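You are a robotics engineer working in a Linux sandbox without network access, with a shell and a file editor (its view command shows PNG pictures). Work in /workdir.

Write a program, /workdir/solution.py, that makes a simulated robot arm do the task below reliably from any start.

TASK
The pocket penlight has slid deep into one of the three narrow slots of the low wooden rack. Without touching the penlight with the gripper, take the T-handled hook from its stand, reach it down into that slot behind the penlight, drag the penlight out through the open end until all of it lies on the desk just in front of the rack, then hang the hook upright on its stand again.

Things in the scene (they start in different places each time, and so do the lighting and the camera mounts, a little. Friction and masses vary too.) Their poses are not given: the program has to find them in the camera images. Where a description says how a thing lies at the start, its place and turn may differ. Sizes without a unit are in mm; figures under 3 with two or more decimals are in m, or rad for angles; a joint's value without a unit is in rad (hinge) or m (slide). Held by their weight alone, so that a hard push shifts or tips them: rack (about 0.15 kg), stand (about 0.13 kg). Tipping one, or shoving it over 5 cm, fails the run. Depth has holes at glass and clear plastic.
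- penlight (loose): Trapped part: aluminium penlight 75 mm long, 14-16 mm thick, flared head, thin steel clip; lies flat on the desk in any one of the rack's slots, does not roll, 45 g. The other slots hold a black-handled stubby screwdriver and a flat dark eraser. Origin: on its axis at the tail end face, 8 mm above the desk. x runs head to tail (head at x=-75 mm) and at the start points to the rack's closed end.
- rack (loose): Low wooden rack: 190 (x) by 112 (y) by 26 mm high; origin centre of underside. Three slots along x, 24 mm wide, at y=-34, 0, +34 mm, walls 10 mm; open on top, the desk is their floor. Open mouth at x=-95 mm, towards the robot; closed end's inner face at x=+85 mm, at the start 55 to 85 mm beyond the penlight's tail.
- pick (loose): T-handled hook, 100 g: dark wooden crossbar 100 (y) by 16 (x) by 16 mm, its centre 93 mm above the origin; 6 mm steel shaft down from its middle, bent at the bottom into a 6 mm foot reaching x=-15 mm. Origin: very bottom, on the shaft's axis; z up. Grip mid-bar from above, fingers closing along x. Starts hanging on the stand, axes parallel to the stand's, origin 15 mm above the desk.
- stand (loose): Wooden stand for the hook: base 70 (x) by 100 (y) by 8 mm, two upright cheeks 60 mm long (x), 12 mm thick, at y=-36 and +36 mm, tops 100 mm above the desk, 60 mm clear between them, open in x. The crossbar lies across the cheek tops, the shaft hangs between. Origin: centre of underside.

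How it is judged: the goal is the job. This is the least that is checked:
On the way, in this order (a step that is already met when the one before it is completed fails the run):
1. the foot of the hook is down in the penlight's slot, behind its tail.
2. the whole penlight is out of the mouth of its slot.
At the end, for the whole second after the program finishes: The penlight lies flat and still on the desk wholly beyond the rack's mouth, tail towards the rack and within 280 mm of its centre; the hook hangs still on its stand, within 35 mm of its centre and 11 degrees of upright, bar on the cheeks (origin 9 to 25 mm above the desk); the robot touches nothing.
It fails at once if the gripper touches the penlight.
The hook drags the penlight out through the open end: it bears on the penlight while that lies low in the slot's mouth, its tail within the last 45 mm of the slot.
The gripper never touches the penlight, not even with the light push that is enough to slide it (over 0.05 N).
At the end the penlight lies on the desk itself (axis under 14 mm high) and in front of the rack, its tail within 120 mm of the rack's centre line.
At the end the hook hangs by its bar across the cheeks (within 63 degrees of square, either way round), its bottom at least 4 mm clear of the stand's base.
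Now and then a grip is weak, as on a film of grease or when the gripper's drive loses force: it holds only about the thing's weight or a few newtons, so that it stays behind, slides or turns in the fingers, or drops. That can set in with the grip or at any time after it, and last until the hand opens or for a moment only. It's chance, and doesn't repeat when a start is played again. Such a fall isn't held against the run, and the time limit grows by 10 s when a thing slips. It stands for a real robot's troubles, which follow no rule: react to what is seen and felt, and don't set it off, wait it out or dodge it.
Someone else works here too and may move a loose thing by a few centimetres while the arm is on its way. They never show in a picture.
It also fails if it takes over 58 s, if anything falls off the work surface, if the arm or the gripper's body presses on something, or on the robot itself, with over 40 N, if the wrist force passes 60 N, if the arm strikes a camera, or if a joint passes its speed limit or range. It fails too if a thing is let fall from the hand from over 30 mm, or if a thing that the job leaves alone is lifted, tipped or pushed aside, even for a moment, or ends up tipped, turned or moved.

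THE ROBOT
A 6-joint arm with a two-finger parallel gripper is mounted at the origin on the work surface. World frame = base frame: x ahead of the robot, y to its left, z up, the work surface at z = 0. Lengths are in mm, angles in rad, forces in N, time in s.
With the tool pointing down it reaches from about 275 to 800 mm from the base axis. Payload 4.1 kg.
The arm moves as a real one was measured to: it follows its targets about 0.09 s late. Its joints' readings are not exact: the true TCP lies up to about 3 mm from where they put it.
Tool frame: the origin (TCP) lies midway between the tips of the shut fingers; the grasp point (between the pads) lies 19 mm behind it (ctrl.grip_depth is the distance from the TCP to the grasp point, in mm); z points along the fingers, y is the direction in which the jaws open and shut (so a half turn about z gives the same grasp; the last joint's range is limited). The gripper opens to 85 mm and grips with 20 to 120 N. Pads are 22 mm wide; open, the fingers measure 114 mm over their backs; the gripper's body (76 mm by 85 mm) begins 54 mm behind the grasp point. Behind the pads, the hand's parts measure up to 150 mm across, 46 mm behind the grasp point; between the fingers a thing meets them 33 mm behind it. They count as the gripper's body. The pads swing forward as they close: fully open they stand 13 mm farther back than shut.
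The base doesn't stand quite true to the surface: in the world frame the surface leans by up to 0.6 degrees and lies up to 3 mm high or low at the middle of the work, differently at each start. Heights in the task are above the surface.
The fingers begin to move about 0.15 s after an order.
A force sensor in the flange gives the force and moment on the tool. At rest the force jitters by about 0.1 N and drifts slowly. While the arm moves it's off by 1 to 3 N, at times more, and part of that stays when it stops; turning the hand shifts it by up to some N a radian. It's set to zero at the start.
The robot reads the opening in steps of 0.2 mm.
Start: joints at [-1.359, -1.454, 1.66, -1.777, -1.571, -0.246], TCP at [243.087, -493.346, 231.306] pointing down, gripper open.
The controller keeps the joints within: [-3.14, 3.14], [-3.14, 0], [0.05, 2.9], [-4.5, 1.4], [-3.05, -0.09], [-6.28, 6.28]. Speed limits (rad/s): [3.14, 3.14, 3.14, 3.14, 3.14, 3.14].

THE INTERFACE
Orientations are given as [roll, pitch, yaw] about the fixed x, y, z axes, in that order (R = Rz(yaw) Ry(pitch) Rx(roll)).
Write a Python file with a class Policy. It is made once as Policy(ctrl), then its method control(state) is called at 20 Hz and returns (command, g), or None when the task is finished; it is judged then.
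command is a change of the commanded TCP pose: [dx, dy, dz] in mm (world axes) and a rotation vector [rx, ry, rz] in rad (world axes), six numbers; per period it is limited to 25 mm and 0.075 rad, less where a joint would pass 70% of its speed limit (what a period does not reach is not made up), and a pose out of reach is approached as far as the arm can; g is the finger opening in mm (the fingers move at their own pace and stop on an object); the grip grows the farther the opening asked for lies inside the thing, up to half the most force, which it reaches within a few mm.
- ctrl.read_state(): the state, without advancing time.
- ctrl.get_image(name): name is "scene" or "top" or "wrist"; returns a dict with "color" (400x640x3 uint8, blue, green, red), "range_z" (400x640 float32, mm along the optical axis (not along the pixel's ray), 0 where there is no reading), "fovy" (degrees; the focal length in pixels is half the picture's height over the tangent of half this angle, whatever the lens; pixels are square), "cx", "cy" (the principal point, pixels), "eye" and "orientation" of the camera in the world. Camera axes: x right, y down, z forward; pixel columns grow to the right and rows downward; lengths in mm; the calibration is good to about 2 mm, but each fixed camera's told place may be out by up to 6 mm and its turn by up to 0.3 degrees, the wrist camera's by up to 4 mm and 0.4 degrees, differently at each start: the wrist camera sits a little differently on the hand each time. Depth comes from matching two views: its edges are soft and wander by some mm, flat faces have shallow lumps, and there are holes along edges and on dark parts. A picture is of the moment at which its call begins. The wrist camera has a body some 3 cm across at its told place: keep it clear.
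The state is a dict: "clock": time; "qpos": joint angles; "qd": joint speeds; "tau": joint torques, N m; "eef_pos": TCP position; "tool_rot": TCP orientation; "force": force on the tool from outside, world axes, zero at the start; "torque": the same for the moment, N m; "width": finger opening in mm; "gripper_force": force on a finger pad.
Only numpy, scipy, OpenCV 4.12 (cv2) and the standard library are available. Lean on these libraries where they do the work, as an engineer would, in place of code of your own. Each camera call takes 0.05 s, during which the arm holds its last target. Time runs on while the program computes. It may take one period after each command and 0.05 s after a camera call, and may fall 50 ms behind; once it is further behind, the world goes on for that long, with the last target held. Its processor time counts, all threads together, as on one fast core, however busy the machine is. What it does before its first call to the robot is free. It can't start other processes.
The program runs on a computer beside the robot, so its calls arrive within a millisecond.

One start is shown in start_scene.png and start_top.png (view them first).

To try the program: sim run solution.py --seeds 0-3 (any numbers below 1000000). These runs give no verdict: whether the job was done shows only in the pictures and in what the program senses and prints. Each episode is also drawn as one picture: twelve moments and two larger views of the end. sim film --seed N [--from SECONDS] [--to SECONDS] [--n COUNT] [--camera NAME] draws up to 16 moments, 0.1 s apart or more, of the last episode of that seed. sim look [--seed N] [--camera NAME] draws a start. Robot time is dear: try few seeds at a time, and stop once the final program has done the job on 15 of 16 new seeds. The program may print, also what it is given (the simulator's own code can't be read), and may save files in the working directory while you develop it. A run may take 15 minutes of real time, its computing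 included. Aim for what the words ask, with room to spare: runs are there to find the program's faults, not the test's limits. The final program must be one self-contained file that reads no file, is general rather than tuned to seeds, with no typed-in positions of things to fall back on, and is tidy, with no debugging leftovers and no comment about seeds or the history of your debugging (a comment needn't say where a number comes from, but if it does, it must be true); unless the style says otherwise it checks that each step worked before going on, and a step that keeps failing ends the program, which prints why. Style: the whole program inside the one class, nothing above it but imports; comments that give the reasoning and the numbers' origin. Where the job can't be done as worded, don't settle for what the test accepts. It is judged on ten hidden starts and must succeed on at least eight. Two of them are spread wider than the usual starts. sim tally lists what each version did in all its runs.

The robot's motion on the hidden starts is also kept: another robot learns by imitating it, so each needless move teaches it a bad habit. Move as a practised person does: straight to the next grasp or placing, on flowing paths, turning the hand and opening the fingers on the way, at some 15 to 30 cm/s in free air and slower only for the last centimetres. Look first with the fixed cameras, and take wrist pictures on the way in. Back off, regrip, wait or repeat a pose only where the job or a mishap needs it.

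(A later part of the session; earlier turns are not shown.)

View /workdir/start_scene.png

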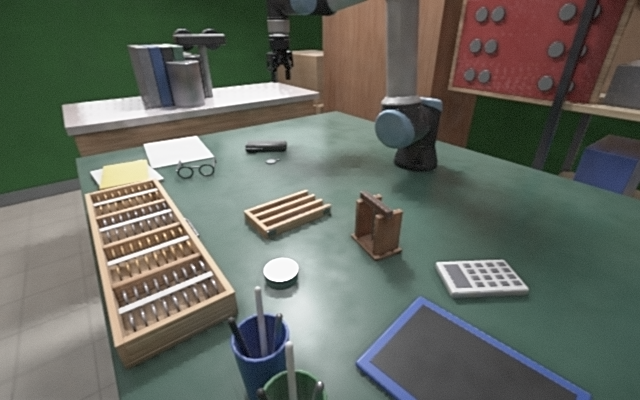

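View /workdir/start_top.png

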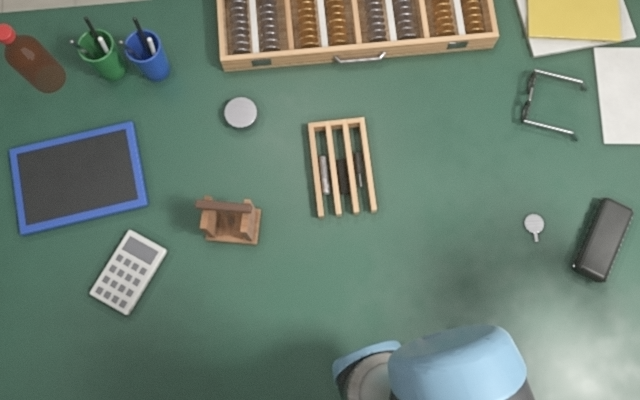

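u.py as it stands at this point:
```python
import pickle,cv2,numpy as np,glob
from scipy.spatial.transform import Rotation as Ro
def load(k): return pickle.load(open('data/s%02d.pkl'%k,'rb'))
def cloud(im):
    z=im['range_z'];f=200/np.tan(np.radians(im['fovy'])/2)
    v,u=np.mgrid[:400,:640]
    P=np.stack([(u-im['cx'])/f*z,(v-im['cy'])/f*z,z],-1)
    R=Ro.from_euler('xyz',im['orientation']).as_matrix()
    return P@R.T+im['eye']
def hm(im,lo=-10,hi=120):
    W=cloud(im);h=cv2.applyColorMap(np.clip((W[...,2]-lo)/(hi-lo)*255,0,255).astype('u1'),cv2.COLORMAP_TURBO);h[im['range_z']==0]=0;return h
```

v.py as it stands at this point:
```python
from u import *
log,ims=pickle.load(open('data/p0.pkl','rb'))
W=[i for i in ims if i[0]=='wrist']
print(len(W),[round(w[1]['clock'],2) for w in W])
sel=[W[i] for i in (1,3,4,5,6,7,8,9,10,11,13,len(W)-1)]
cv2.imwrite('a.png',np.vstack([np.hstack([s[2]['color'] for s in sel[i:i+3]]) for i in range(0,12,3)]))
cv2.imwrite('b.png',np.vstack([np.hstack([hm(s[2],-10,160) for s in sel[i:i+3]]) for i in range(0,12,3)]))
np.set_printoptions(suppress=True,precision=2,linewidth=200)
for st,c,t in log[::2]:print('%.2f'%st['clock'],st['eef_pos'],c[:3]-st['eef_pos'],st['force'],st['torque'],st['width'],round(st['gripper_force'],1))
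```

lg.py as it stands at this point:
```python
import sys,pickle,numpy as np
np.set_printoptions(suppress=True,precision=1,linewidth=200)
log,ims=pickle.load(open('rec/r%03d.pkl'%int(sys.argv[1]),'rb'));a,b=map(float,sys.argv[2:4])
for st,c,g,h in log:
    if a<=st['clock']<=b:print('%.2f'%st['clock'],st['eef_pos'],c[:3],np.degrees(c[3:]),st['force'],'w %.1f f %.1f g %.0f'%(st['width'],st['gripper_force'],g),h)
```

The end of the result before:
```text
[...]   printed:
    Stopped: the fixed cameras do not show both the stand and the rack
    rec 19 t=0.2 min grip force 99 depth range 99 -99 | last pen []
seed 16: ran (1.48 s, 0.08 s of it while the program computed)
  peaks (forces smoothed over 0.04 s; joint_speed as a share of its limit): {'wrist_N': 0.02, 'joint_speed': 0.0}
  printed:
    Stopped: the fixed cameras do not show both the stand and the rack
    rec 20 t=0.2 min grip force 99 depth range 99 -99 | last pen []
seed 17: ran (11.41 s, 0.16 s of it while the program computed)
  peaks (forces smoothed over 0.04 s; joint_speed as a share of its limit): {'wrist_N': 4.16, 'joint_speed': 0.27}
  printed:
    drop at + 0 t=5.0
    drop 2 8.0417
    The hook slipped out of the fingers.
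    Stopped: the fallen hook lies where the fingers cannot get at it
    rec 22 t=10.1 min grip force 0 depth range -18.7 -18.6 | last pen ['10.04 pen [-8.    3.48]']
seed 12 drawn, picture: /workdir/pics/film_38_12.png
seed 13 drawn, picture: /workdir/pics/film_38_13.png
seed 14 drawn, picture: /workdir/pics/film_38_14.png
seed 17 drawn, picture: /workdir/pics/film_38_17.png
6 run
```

```bash
cd /workdir; cat rec/r019.txt rec/r020.txt; cat > v.py <<'E'
from u import *
o=[]
for k in (19,20):
    log,ims=pickle.load(open('rec/r%03d.pkl'%k,'rb'))
    o.append(np.hstack([ims[0][2]['color'],hm(ims[0][2]),ims[1][2]['color']]))
for k in (21,22,24):
    log,ims=pickle.load(open('rec/r%03d.pkl'%k,'rb'))
    w=[i[2]['color'] for i in ims if i[0]=='wrist' and i[1]['eef_pos'][2]>235 and i[1]['clock']>5]
    o.append(np.hstack((w+[w[0]*0]*3)[:3]))
cv2.imwrite('a.png',np.vstack(o))
E
python3 v.py; for k in 21 22 24; do echo; awk '$1>4' rec/r0$k.txt | head -32; done
```

View /workdir/a.png

```text
0.10 locate 100 top None desk 0.0 74ms
0.19 locate 26 top [ 627.39 -103.3   -12.77] desk -4.9 116ms
0.19 locate 100 top None desk 0.0 64ms
0.10 locate 100 top None desk 0.0 67ms
0.18 locate 26 top [602.3   -8.92  -4.74] desk 4.9 136ms
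0.18 locate 100 top None desk 0.0 70ms

4.80 hold (array([-0.29,  0.  , 74.03]), 'tilt 0.2 depth -19.0')
5.20 hold (array([-0.5 ,  0.  , 73.95]), 'tilt 0.3 depth -19.0')
6.80 hold (array([-0.7 ,  0.  , 80.62]), 'tilt 0.3 depth -12.4')
6.80 locate 26  [ 643.48 -107.14   14.65] desk 2.3 24ms
6.80 pen [29.   0.4]
7.00 hold None
7.00 locate 26  [ 643.35 -107.48   14.64] desk 2.3 19ms
7.00 pen [29.    0.09]
8.30 locate 100  None desk 0.0 8ms
8.35 locate 26  [ 642.75 -108.7    14.48] desk 2.4 23ms
8.35 pen [30.    1.55]
8.35 locate 116  None desk 0.0 18ms
8.35 hook None
9.50 locate 100  None desk 0.0 12ms
9.55 locate 26  None desk 0.0 25ms
9.55 locate 116  None desk 0.0 14ms
9.55 hook None
11.30 locate 100  None desk 0.0 8ms
11.35 locate 26  [ 641.77 -110.13   14.33] desk 2.2 27ms
11.35 pen [30.    0.11]
11.35 locate 116  None desk 0.0 16ms
11.35 hook None

4.24 locate 116  [503.47 291.68   9.  ] desk 5.9 12ms
4.24 locate 100  [496.79 296.61   8.88] desk 6.0 10ms
5.04 hold (array([-1.59,  0.  , 74.28]), 'tilt 0.8 depth -18.7')
5.44 hold (array([-1.63,  0.  , 74.27]), 'tilt 0.7 depth -18.7')
7.74 hold (array([-1.49,  0.  , 74.35]), 'tilt 0.7 depth -18.6')
7.74 locate 26  [ 624.22 -228.6    -3.66] desk 2.2 23ms
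7.74 pen [4.   3.02]
7.94 hold (array([-1.58,  0.  , 74.29]), 'tilt 0.8 depth -18.7')
7.94 locate 26  [ 624.16 -229.1    -3.57] desk 2.3 20ms
7.94 pen [3.   2.86]
8.14 hold (array([-1.26,  0.  , 74.34]), 'tilt 0.6 depth -18.7')
8.14 locate 26  [ 624.07 -229.58   -3.59] desk 2.4 20ms
8.14 pen [3.  3.2]
8.54 hold None
9.99 locate 100  None desk 0.0 8ms
10.04 locate 26  [ 624.53 -228.69   -3.58] desk 2.6 21ms
10.04 pen [-8.    3.48]
10.04 locate 116  None desk 0.0 17ms
10.04 hook (array([ 761.19, -247.5 ,   10.73]), [[1.0, -0.06, -0.0], [-0.06, -1.0, -0.01], [0.0, 0.01, -1.0]])

4.33 hold (array([-1.09,  0.  , 74.26]), 'tilt 0.4 depth -18.7')
4.73 hold (array([-1.16,  0.  , 74.24]), 'tilt 0.4 depth -18.8')
5.73 hold (array([-1.34,  0.  , 80.75]), 'tilt 0.3 depth -12.2')
5.73 locate 26  [629.97 -74.26  -8.91] desk 6.1 23ms
5.73 pen [5.   0.15]
5.93 hold None
5.93 locate 26  [630.34 -75.05  -8.88] desk 6.2 21ms
5.93 pen [5.  0.7]
7.23 locate 100  None desk 0.0 12ms
7.28 locate 26  [631.4  -77.93 -11.09] desk 6.4 22ms
7.28 pen [4.   3.82]
7.28 locate 116  None desk 0.0 16ms
7.33 hook (array([705.14, -49.82,  41.01]), [[0.02, -0.0, -1.0], [0.42, 0.91, 0.0], [0.91, -0.42, 0.02]])
7.33 grasp arm [715.38 -28.09  37.11  -2.01   0.     0.02]
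13.53 locate 100  None desk 0.0 12ms
13.58 locate 26  [631.93 -77.63 -11.22] desk 6.0 25ms
13.58 pen [4.   4.28]
13.58 locate 116  None desk 0.0 19ms
13.58 hook (array([707.02, -52.62,  40.74]), [[0.02, -0.01, -1.0], [0.44, 0.9, 0.0], [0.9, -0.44, 0.02]])
13.64 grasp arm [717.59 -31.06  36.81  -2.02   0.     0.02]
25.34 locate 100  None desk 0.0 8ms
25.39 locate 26  [629.55 -79.37 -11.25] desk 7.1 23ms
25.39 pen [12.    3.14]
25.39 locate 116  None desk 0.0 13ms
25.39 hook (array([ 572.38, -230.56,   15.02]), [[0.02, -0.01, -1.0], [0.03, 1.0, -0.01], [1.0, -0.03, 0.02]])
25.45 grasp shaft [ 534.4  -229.44   14.35   -0.04    0.68   -0.01]
41.90 locate 100  [553.34 129.13 -32.62] desk 4.8 12ms
42.00 locate 116  [559.1  121.14 -31.79] desk 4.9 9ms
42.10 locate 116  [559.22 121.29 -31.73] desk 4.9 8ms
42.10 locate 100  [553.37 128.96 -33.02] desk 4.8 11ms
42.45 locate 116  [559.08 120.64 -31.81] desk 4.7 12ms
42.45 locate 100  [553.13 128.97 -32.59] desk 4.6 14ms
```

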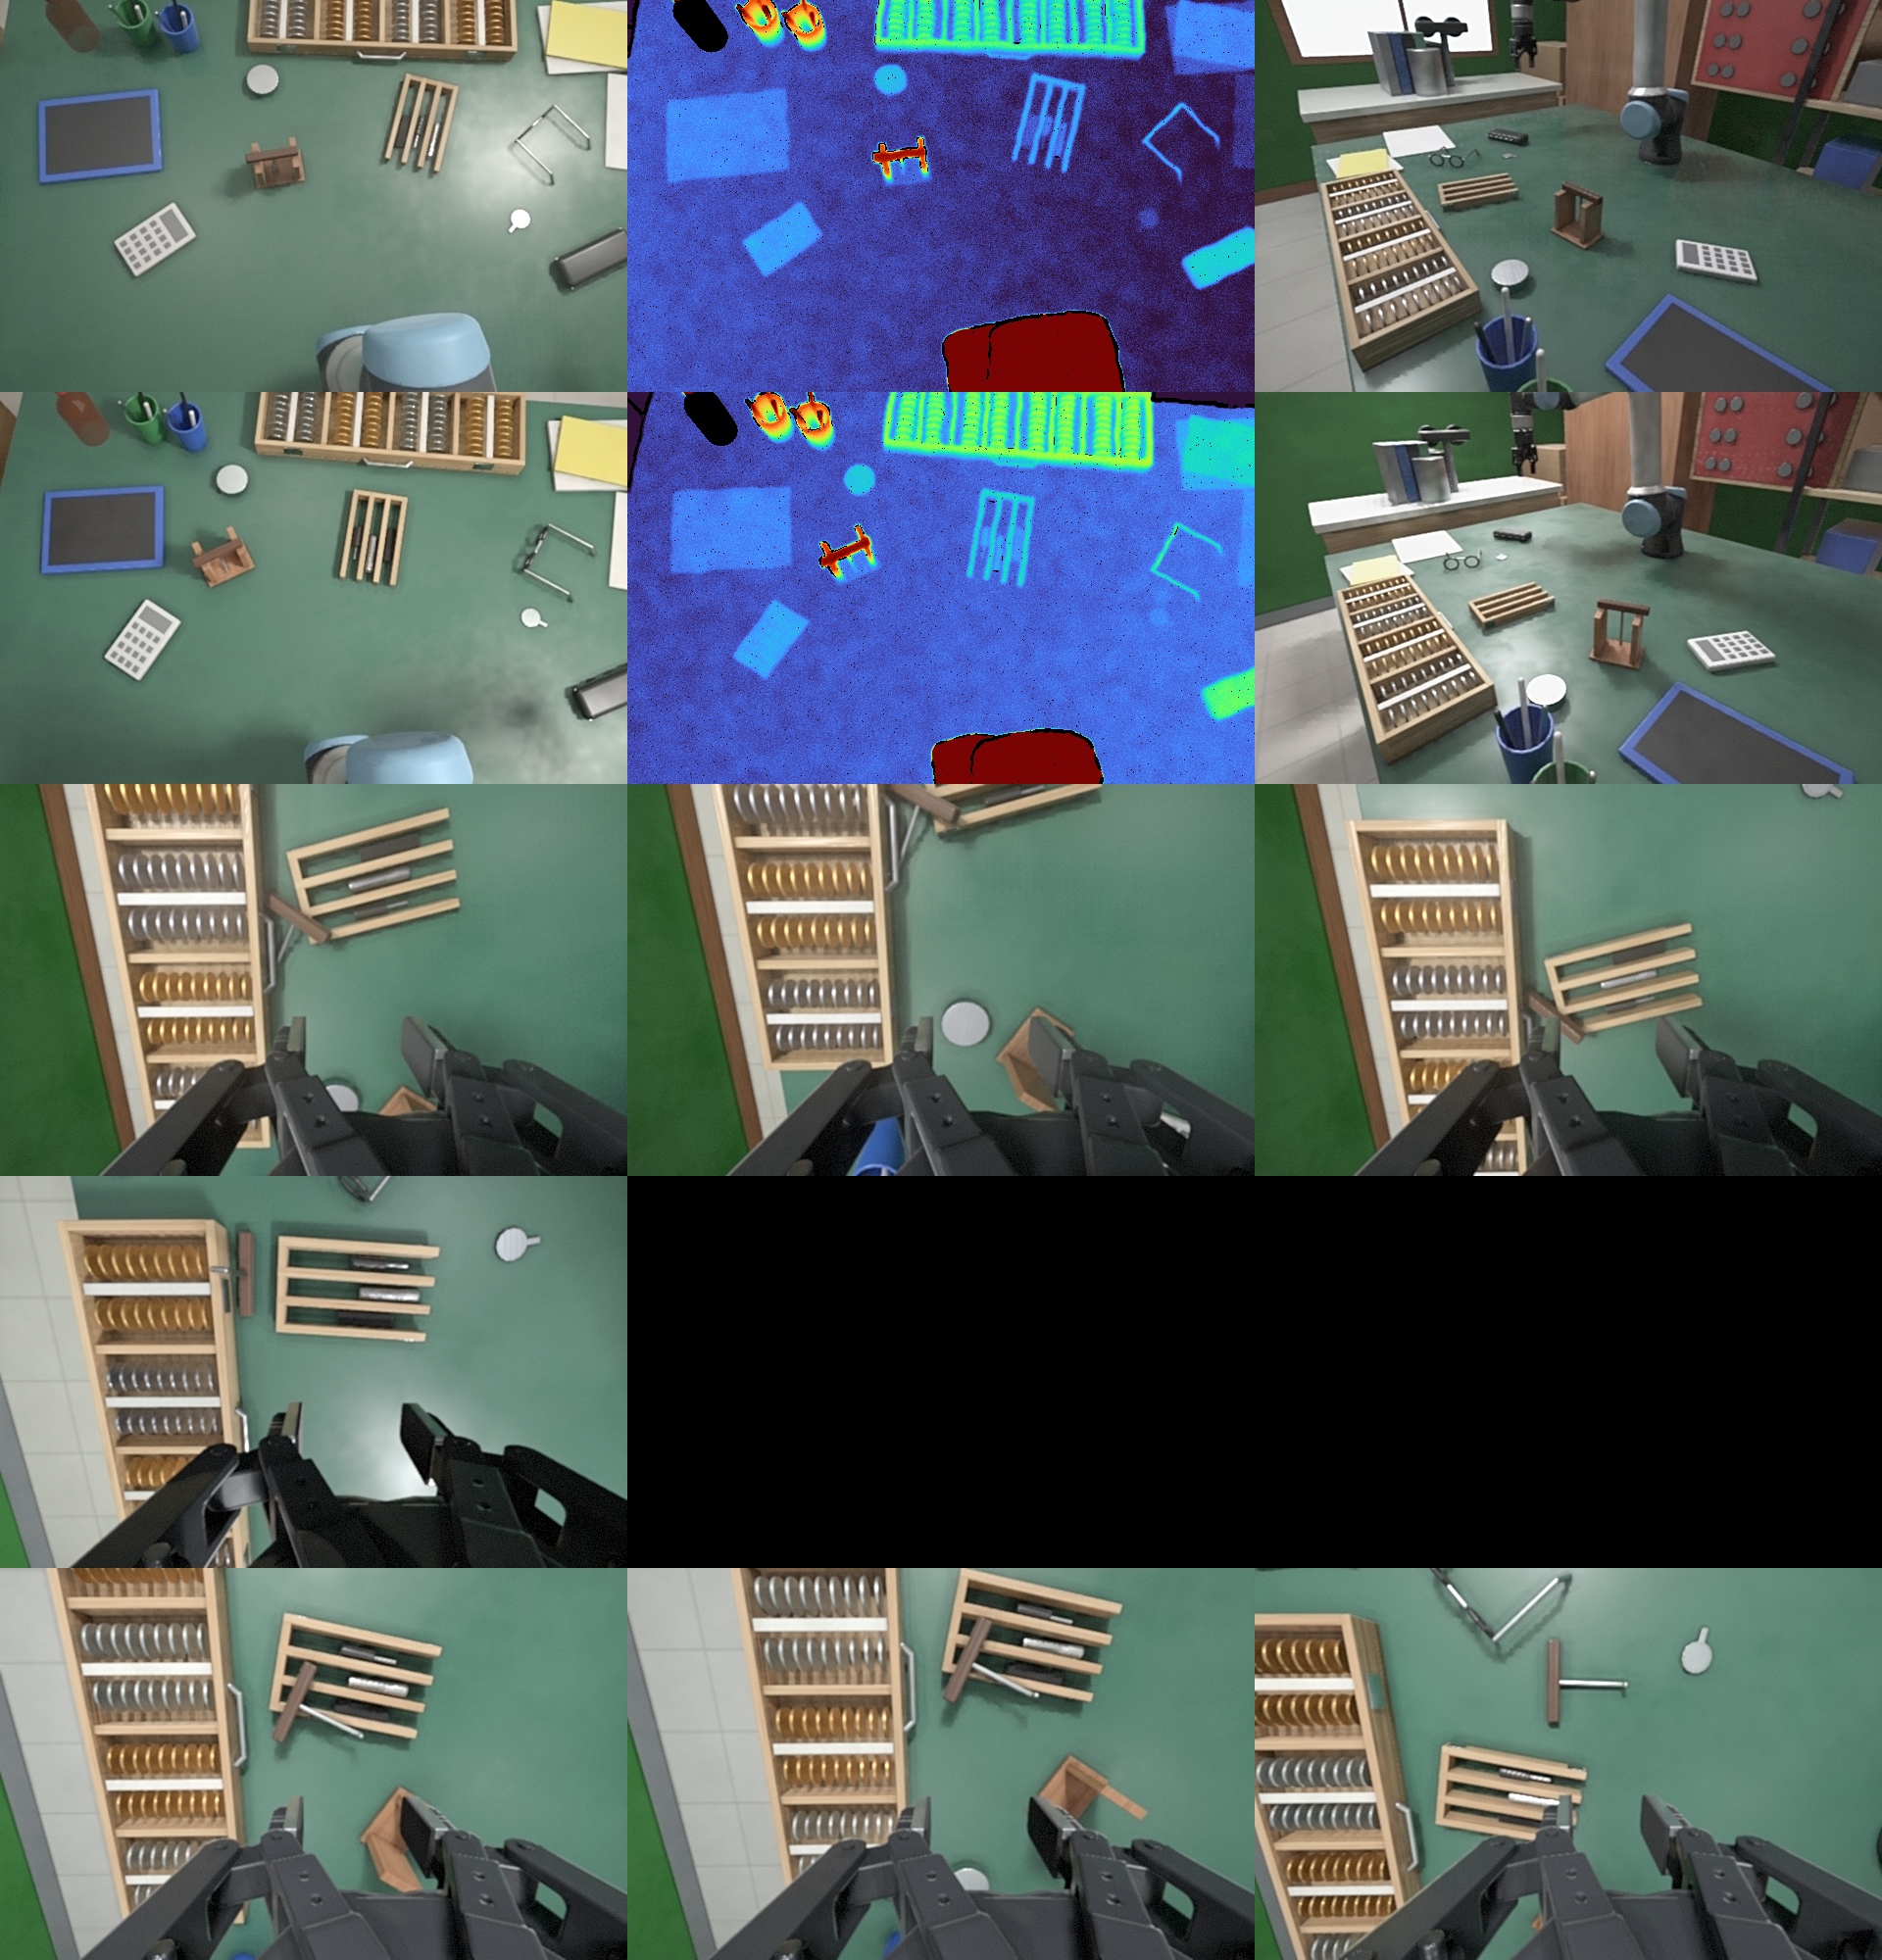

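```bash
cd /workdir; python3 lg.py 23 4.7 6.0; python3 lg.py 24 10.5 12.6|awk 'NR%2'; cat > t4.py <<'E'
exec(open('t1.py').read().split('for k in')[0])
S=[]
for k in range(12):d=load(k);S.append((d['state'],d['top'],d['scene']))
for k in range(19,25):
    log,ims=pickle.load(open('rec/r%03d.pkl'%k,'rb'));S.append((ims[0][1],ims[0][2],ims[1][2]))
pickle.dump(S,open('data/starts.pkl','wb'))
o=[]
for st,top,sc in S[12:14]+S[:1]:
    p=Policy(c);c.st=st;c.im=top;v=p.view('top')
    f,pa=p.evidence(v,100,(600,250,0),(250,300),1.)
    o.append((np.dstack([pa*80,f*255,f*255])).astype('u1'))
cv2.imwrite('a.png',np.hstack(o))
log,ims=pickle.load(open('rec/r021.pkl','rb'))
im=[i[2]['color'] for i in ims if i[0]=='wrist' and i[1]['eef_pos'][2]>235 and i[1]['clock']>5][0]
for n,(u,v) in dict(bar=(305,135),bar2=(325,150),bar3=(285,120),ab=(257,100),abside=(266,100),abside2=(266,160),rack=(380,147),bead=(200,205)).items():print(n,im[v,u])
E
python3 t4.py
```

View /workdir/a.png

```text
4.72 [423.4 313.7  93.6] [423.4 313.8  93.6] [-101.4    0.     0. ] [0.7 2.  0. ] w 36.7 f 0.0 g 0 False
4.78 [423.4 313.8  93.6] [423.4 313.8  93.6] [-101.4    0.     0. ] [ 0.8  2.  -0.3] w 29.2 f 0.0 g 0 False
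4.83 [423.4 313.8  93.6] [423.4 313.8  93.6] [-101.4    0.     0. ] [1.  1.7 0.1] w 21.8 f 0.0 g 0 False
4.88 [423.5 313.8  93.7] [423.4 313.8  93.6] [-101.4    0.     0. ] [-1.9  0.5  9.8] w 15.0 f 60.4 g 0 False
4.92 [423.5 313.8  93.8] [423.4 313.8  93.9] [-101.4    0.     0. ] [1.3 2.2 2.1] w 15.0 f 59.0 g 0 True
5.03 [423.5 313.8  93.8] [423.4 313.8  95.8] [-101.4    0.     0. ] [1.5 2.1 1. ] w 15.0 f 59.0 g 0 True
5.08 [423.4 313.8  93.9] [423.4 313.8 100.1] [-101.4    0.     0. ] [ 1.2  1.6 -1.4] w 15.0 f 58.7 g 0 True
5.12 [423.2 313.7  95. ] [423.4 313.8 106.4] [-101.4    0.     0. ] [ 1.2  1.6 -2. ] w 15.1 f 46.0 g 0 True
5.17 [423.2 313.7  98. ] [423.4 313.8 113.2] [-101.4    0.     0. ] [ 2.   2.  -1.9] w 15.5 f 25.3 g 0 True
5.22 [423.2 313.7 102.9] [423.4 313.8 118.9] [-101.4    0.     0. ] [ 1.3  1.5 -2.4] w 15.6 f 22.9 g 0 True
5.28 [423.3 313.7 109.1] [423.4 313.8 123.2] [-101.4    0.     0. ] [ 1.4  2.7 -0.6] w 15.6 f 22.6 g 0 True
5.33 [423.4 313.8 115.2] [423.4 313.8 123.2] [-101.4    0.     0. ] [ 1.5  1.8 -0.1] w 15.6 f 22.6 g 0 True
5.42 [423.7 313.9 122.6] [423.4 313.8 123.2] [-101.4    0.     0. ] [ 0.9  1.6 -0.2] w 15.6 f 22.6 g 0 True
5.47 [423.6 313.8 123.1] [423.4 313.8 123.2] [-101.4    0.     0. ] [ 1.   1.9 -0.9] w 15.6 f 22.6 g 0 True
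5.53 [423.4 313.8 123.2] [423.4 313.8 122.9] [-101.4   -0.     0. ] [ 1.1  1.7 -1.3] w 15.6 f 22.6 g 0 True
5.62 [423.4 313.8 123.1] [423.4 313.7 120.9] [-101.4   -0.     0. ] [ 1.2  1.6 -1. ] w 15.6 f 22.6 g 0 True
5.67 [423.4 313.8 122.8] [423.4 313.6 116.6] [-101.4   -0.1    0. ] [ 1.5  1.4 -0.6] w 15.6 f 22.6 g 0 True
5.72 [423.5 313.8 121.6] [423.3 313.4 110.4] [-101.4   -0.1    0. ] [1.8 1.8 0.2] w 15.6 f 22.6 g 0 True
5.78 [423.5 313.7 118.5] [423.3 313.1 103.9] [-101.4   -0.2    0. ] [ 2.1  2.2 -0.1] w 15.6 f 22.6 g 0 True
5.83 [423.5 313.5 113.6] [423.3 312.9  98.7] [-101.4   -0.2    0. ] [1.5 2.  0.2] w 15.6 f 22.6 g 0 True
5.88 [423.4 313.3 107.6] [423.2 312.9  95.8] [-101.4   -0.3    0. ] [ 1.2  2.1 -0.4] w 15.6 f 22.5 g 0 True
5.92 [423.2 313.  101.9] [423.2 312.8  95.1] [-101.4   -0.3    0. ] [ 0.7  2.3 -1.4] w 15.6 f 22.5 g 0 True
5.97 [423.  312.8  97.9] [423.2 312.8  95. ] [-101.4   -0.3    0. ] [ 0.8  2.4 -1.1] w 15.6 f 22.5 g 0 True
10.53 [715.4 -28.1  37.5] [715.4 -28.1  35.9] [-115.1    0.2    1. ] [-0.6  1.1  0.5] w 36.0 f 0.0 g 36 False
10.63 [715.4 -28.1  36.3] [715.4 -28.1  34.8] [-115.1    0.2    1. ] [-0.6  1.2  0.2] w 36.0 f 0.0 g 36 False
10.73 [715.4 -28.1  35.1] [715.4 -28.1  34. ] [-115.1    0.2    1. ] [-0.6  0.8  0.5] w 36.0 f 0.0 g 36 False
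10.83 [715.4 -28.1  34.2] [715.4 -28.1  33.4] [-115.1    0.2    1. ] [-0.3  0.8  0.7] w 36.0 f 0.0 g 36 False
10.93 [715.4 -28.1  33.6] [715.4 -28.1  33.2] [-115.1    0.2    1. ] [-0.9  0.4  0.5] w 36.0 f 0.0 g 36 False
11.03 [715.4 -28.1  33.2] [715.4 -28.1  33.1] [-115.1    0.2    1. ] [-1.1  0.3  0.5] w 36.0 f 0.0 g 36 False
11.13 [715.4 -28.1  33.1] [715.4 -28.1  33.1] [-115.1    0.2    1. ] [-1.   0.6  0.5] w 36.0 f 0.0 g 36 False
11.23 [715.4 -28.1  33.1] [715.4 -28.1  33.1] [-115.1    0.2    1. ] [-1.2  0.5  0.3] w 36.0 f 0.0 g 0 False
11.33 [715.4 -28.1  33.1] [715.4 -28.1  33.1] [-115.1    0.2    1. ] [-1.2  0.5  0.3] w 36.0 f 0.0 g 0 False
11.43 [715.4 -28.1  33.1] [715.4 -28.1  33.1] [-115.1    0.2    1. ] [-0.9  0.4  0.5] w 30.1 f 0.0 g 0 False
11.53 [715.4 -28.1  33.1] [715.4 -28.1  33.1] [-115.1    0.2    1. ] [-2.2  2.4  1.8] w 15.3 f 20.9 g 0 False
11.63 [715.6 -28.1  33.3] [715.4 -28.1  33.2] [-115.1    0.2    1. ] [-0.8  0.8  1.9] w 14.3 f 59.4 g 0 True
11.73 [715.5 -28.1  33.3] [715.4 -28.1  35.1] [-115.1    0.2    1. ] [-0.8  0.8  1.2] w 14.3 f 59.4 g 0 True
11.83 [715.3 -28.1  34.4] [715.4 -28.1  42. ] [-115.1    0.2    1. ] [-0.9  0.6 -0.7] w 15.8 f 6.6 g 0 True
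11.93 [715.2 -28.1  39.7] [715.4 -28.1  55.5] [-115.1    0.2    1. ] [-0.6  1.6 -1. ] w 16.0 f 2.9 g 0 True
12.03 [715.2 -28.1  51.2] [715.4 -28.1  75.6] [-115.1    0.2    1. ] [-0.8  0.3 -0.9] w 13.1 f 0.0 g 0 True
12.13 [715.5 -28.1  68.8] [715.4 -28.1  76.2] [-115.1    0.2    1. ] [-0.1  1.2  3. ] w 0.2 f 0.0 g 50 False
12.23 [715.8 -28.2  76.3] [715.4 -28.1  80.3] [-115.1    0.2    1. ] [-1.   0.8 -0.3] w 0.0 f 0.0 g 50 False
12.33 [715.4 -28.1  79.1] [715.4 -28.1  90.3] [-115.1    0.2    1. ] [-0.5  1.  -1. ] w 13.3 f 0.0 g 50 False
12.43 [715.3 -28.1  87.2] [715.4 -28.1 107.3] [-115.1    0.2    1. ] [-1.1  1.  -1.2] w 28.2 f 0.0 g 50 False
12.53 [715.3 -28.1 102.1] [715.4 -27.5 130.2] [-114.8    0.2    1. ] [-0.2  1.8 -1. ] w 43.2 f 0.0 g 50 False
bar [101 119 141]
bar2 [103 120 141]
bar3 [ 97 112 132]
ab [182 213 235]
abside [ 81  97 106]
abside2 [ 73  93 101]
rack [114 141 151]
bead [ 48  94 132]
```

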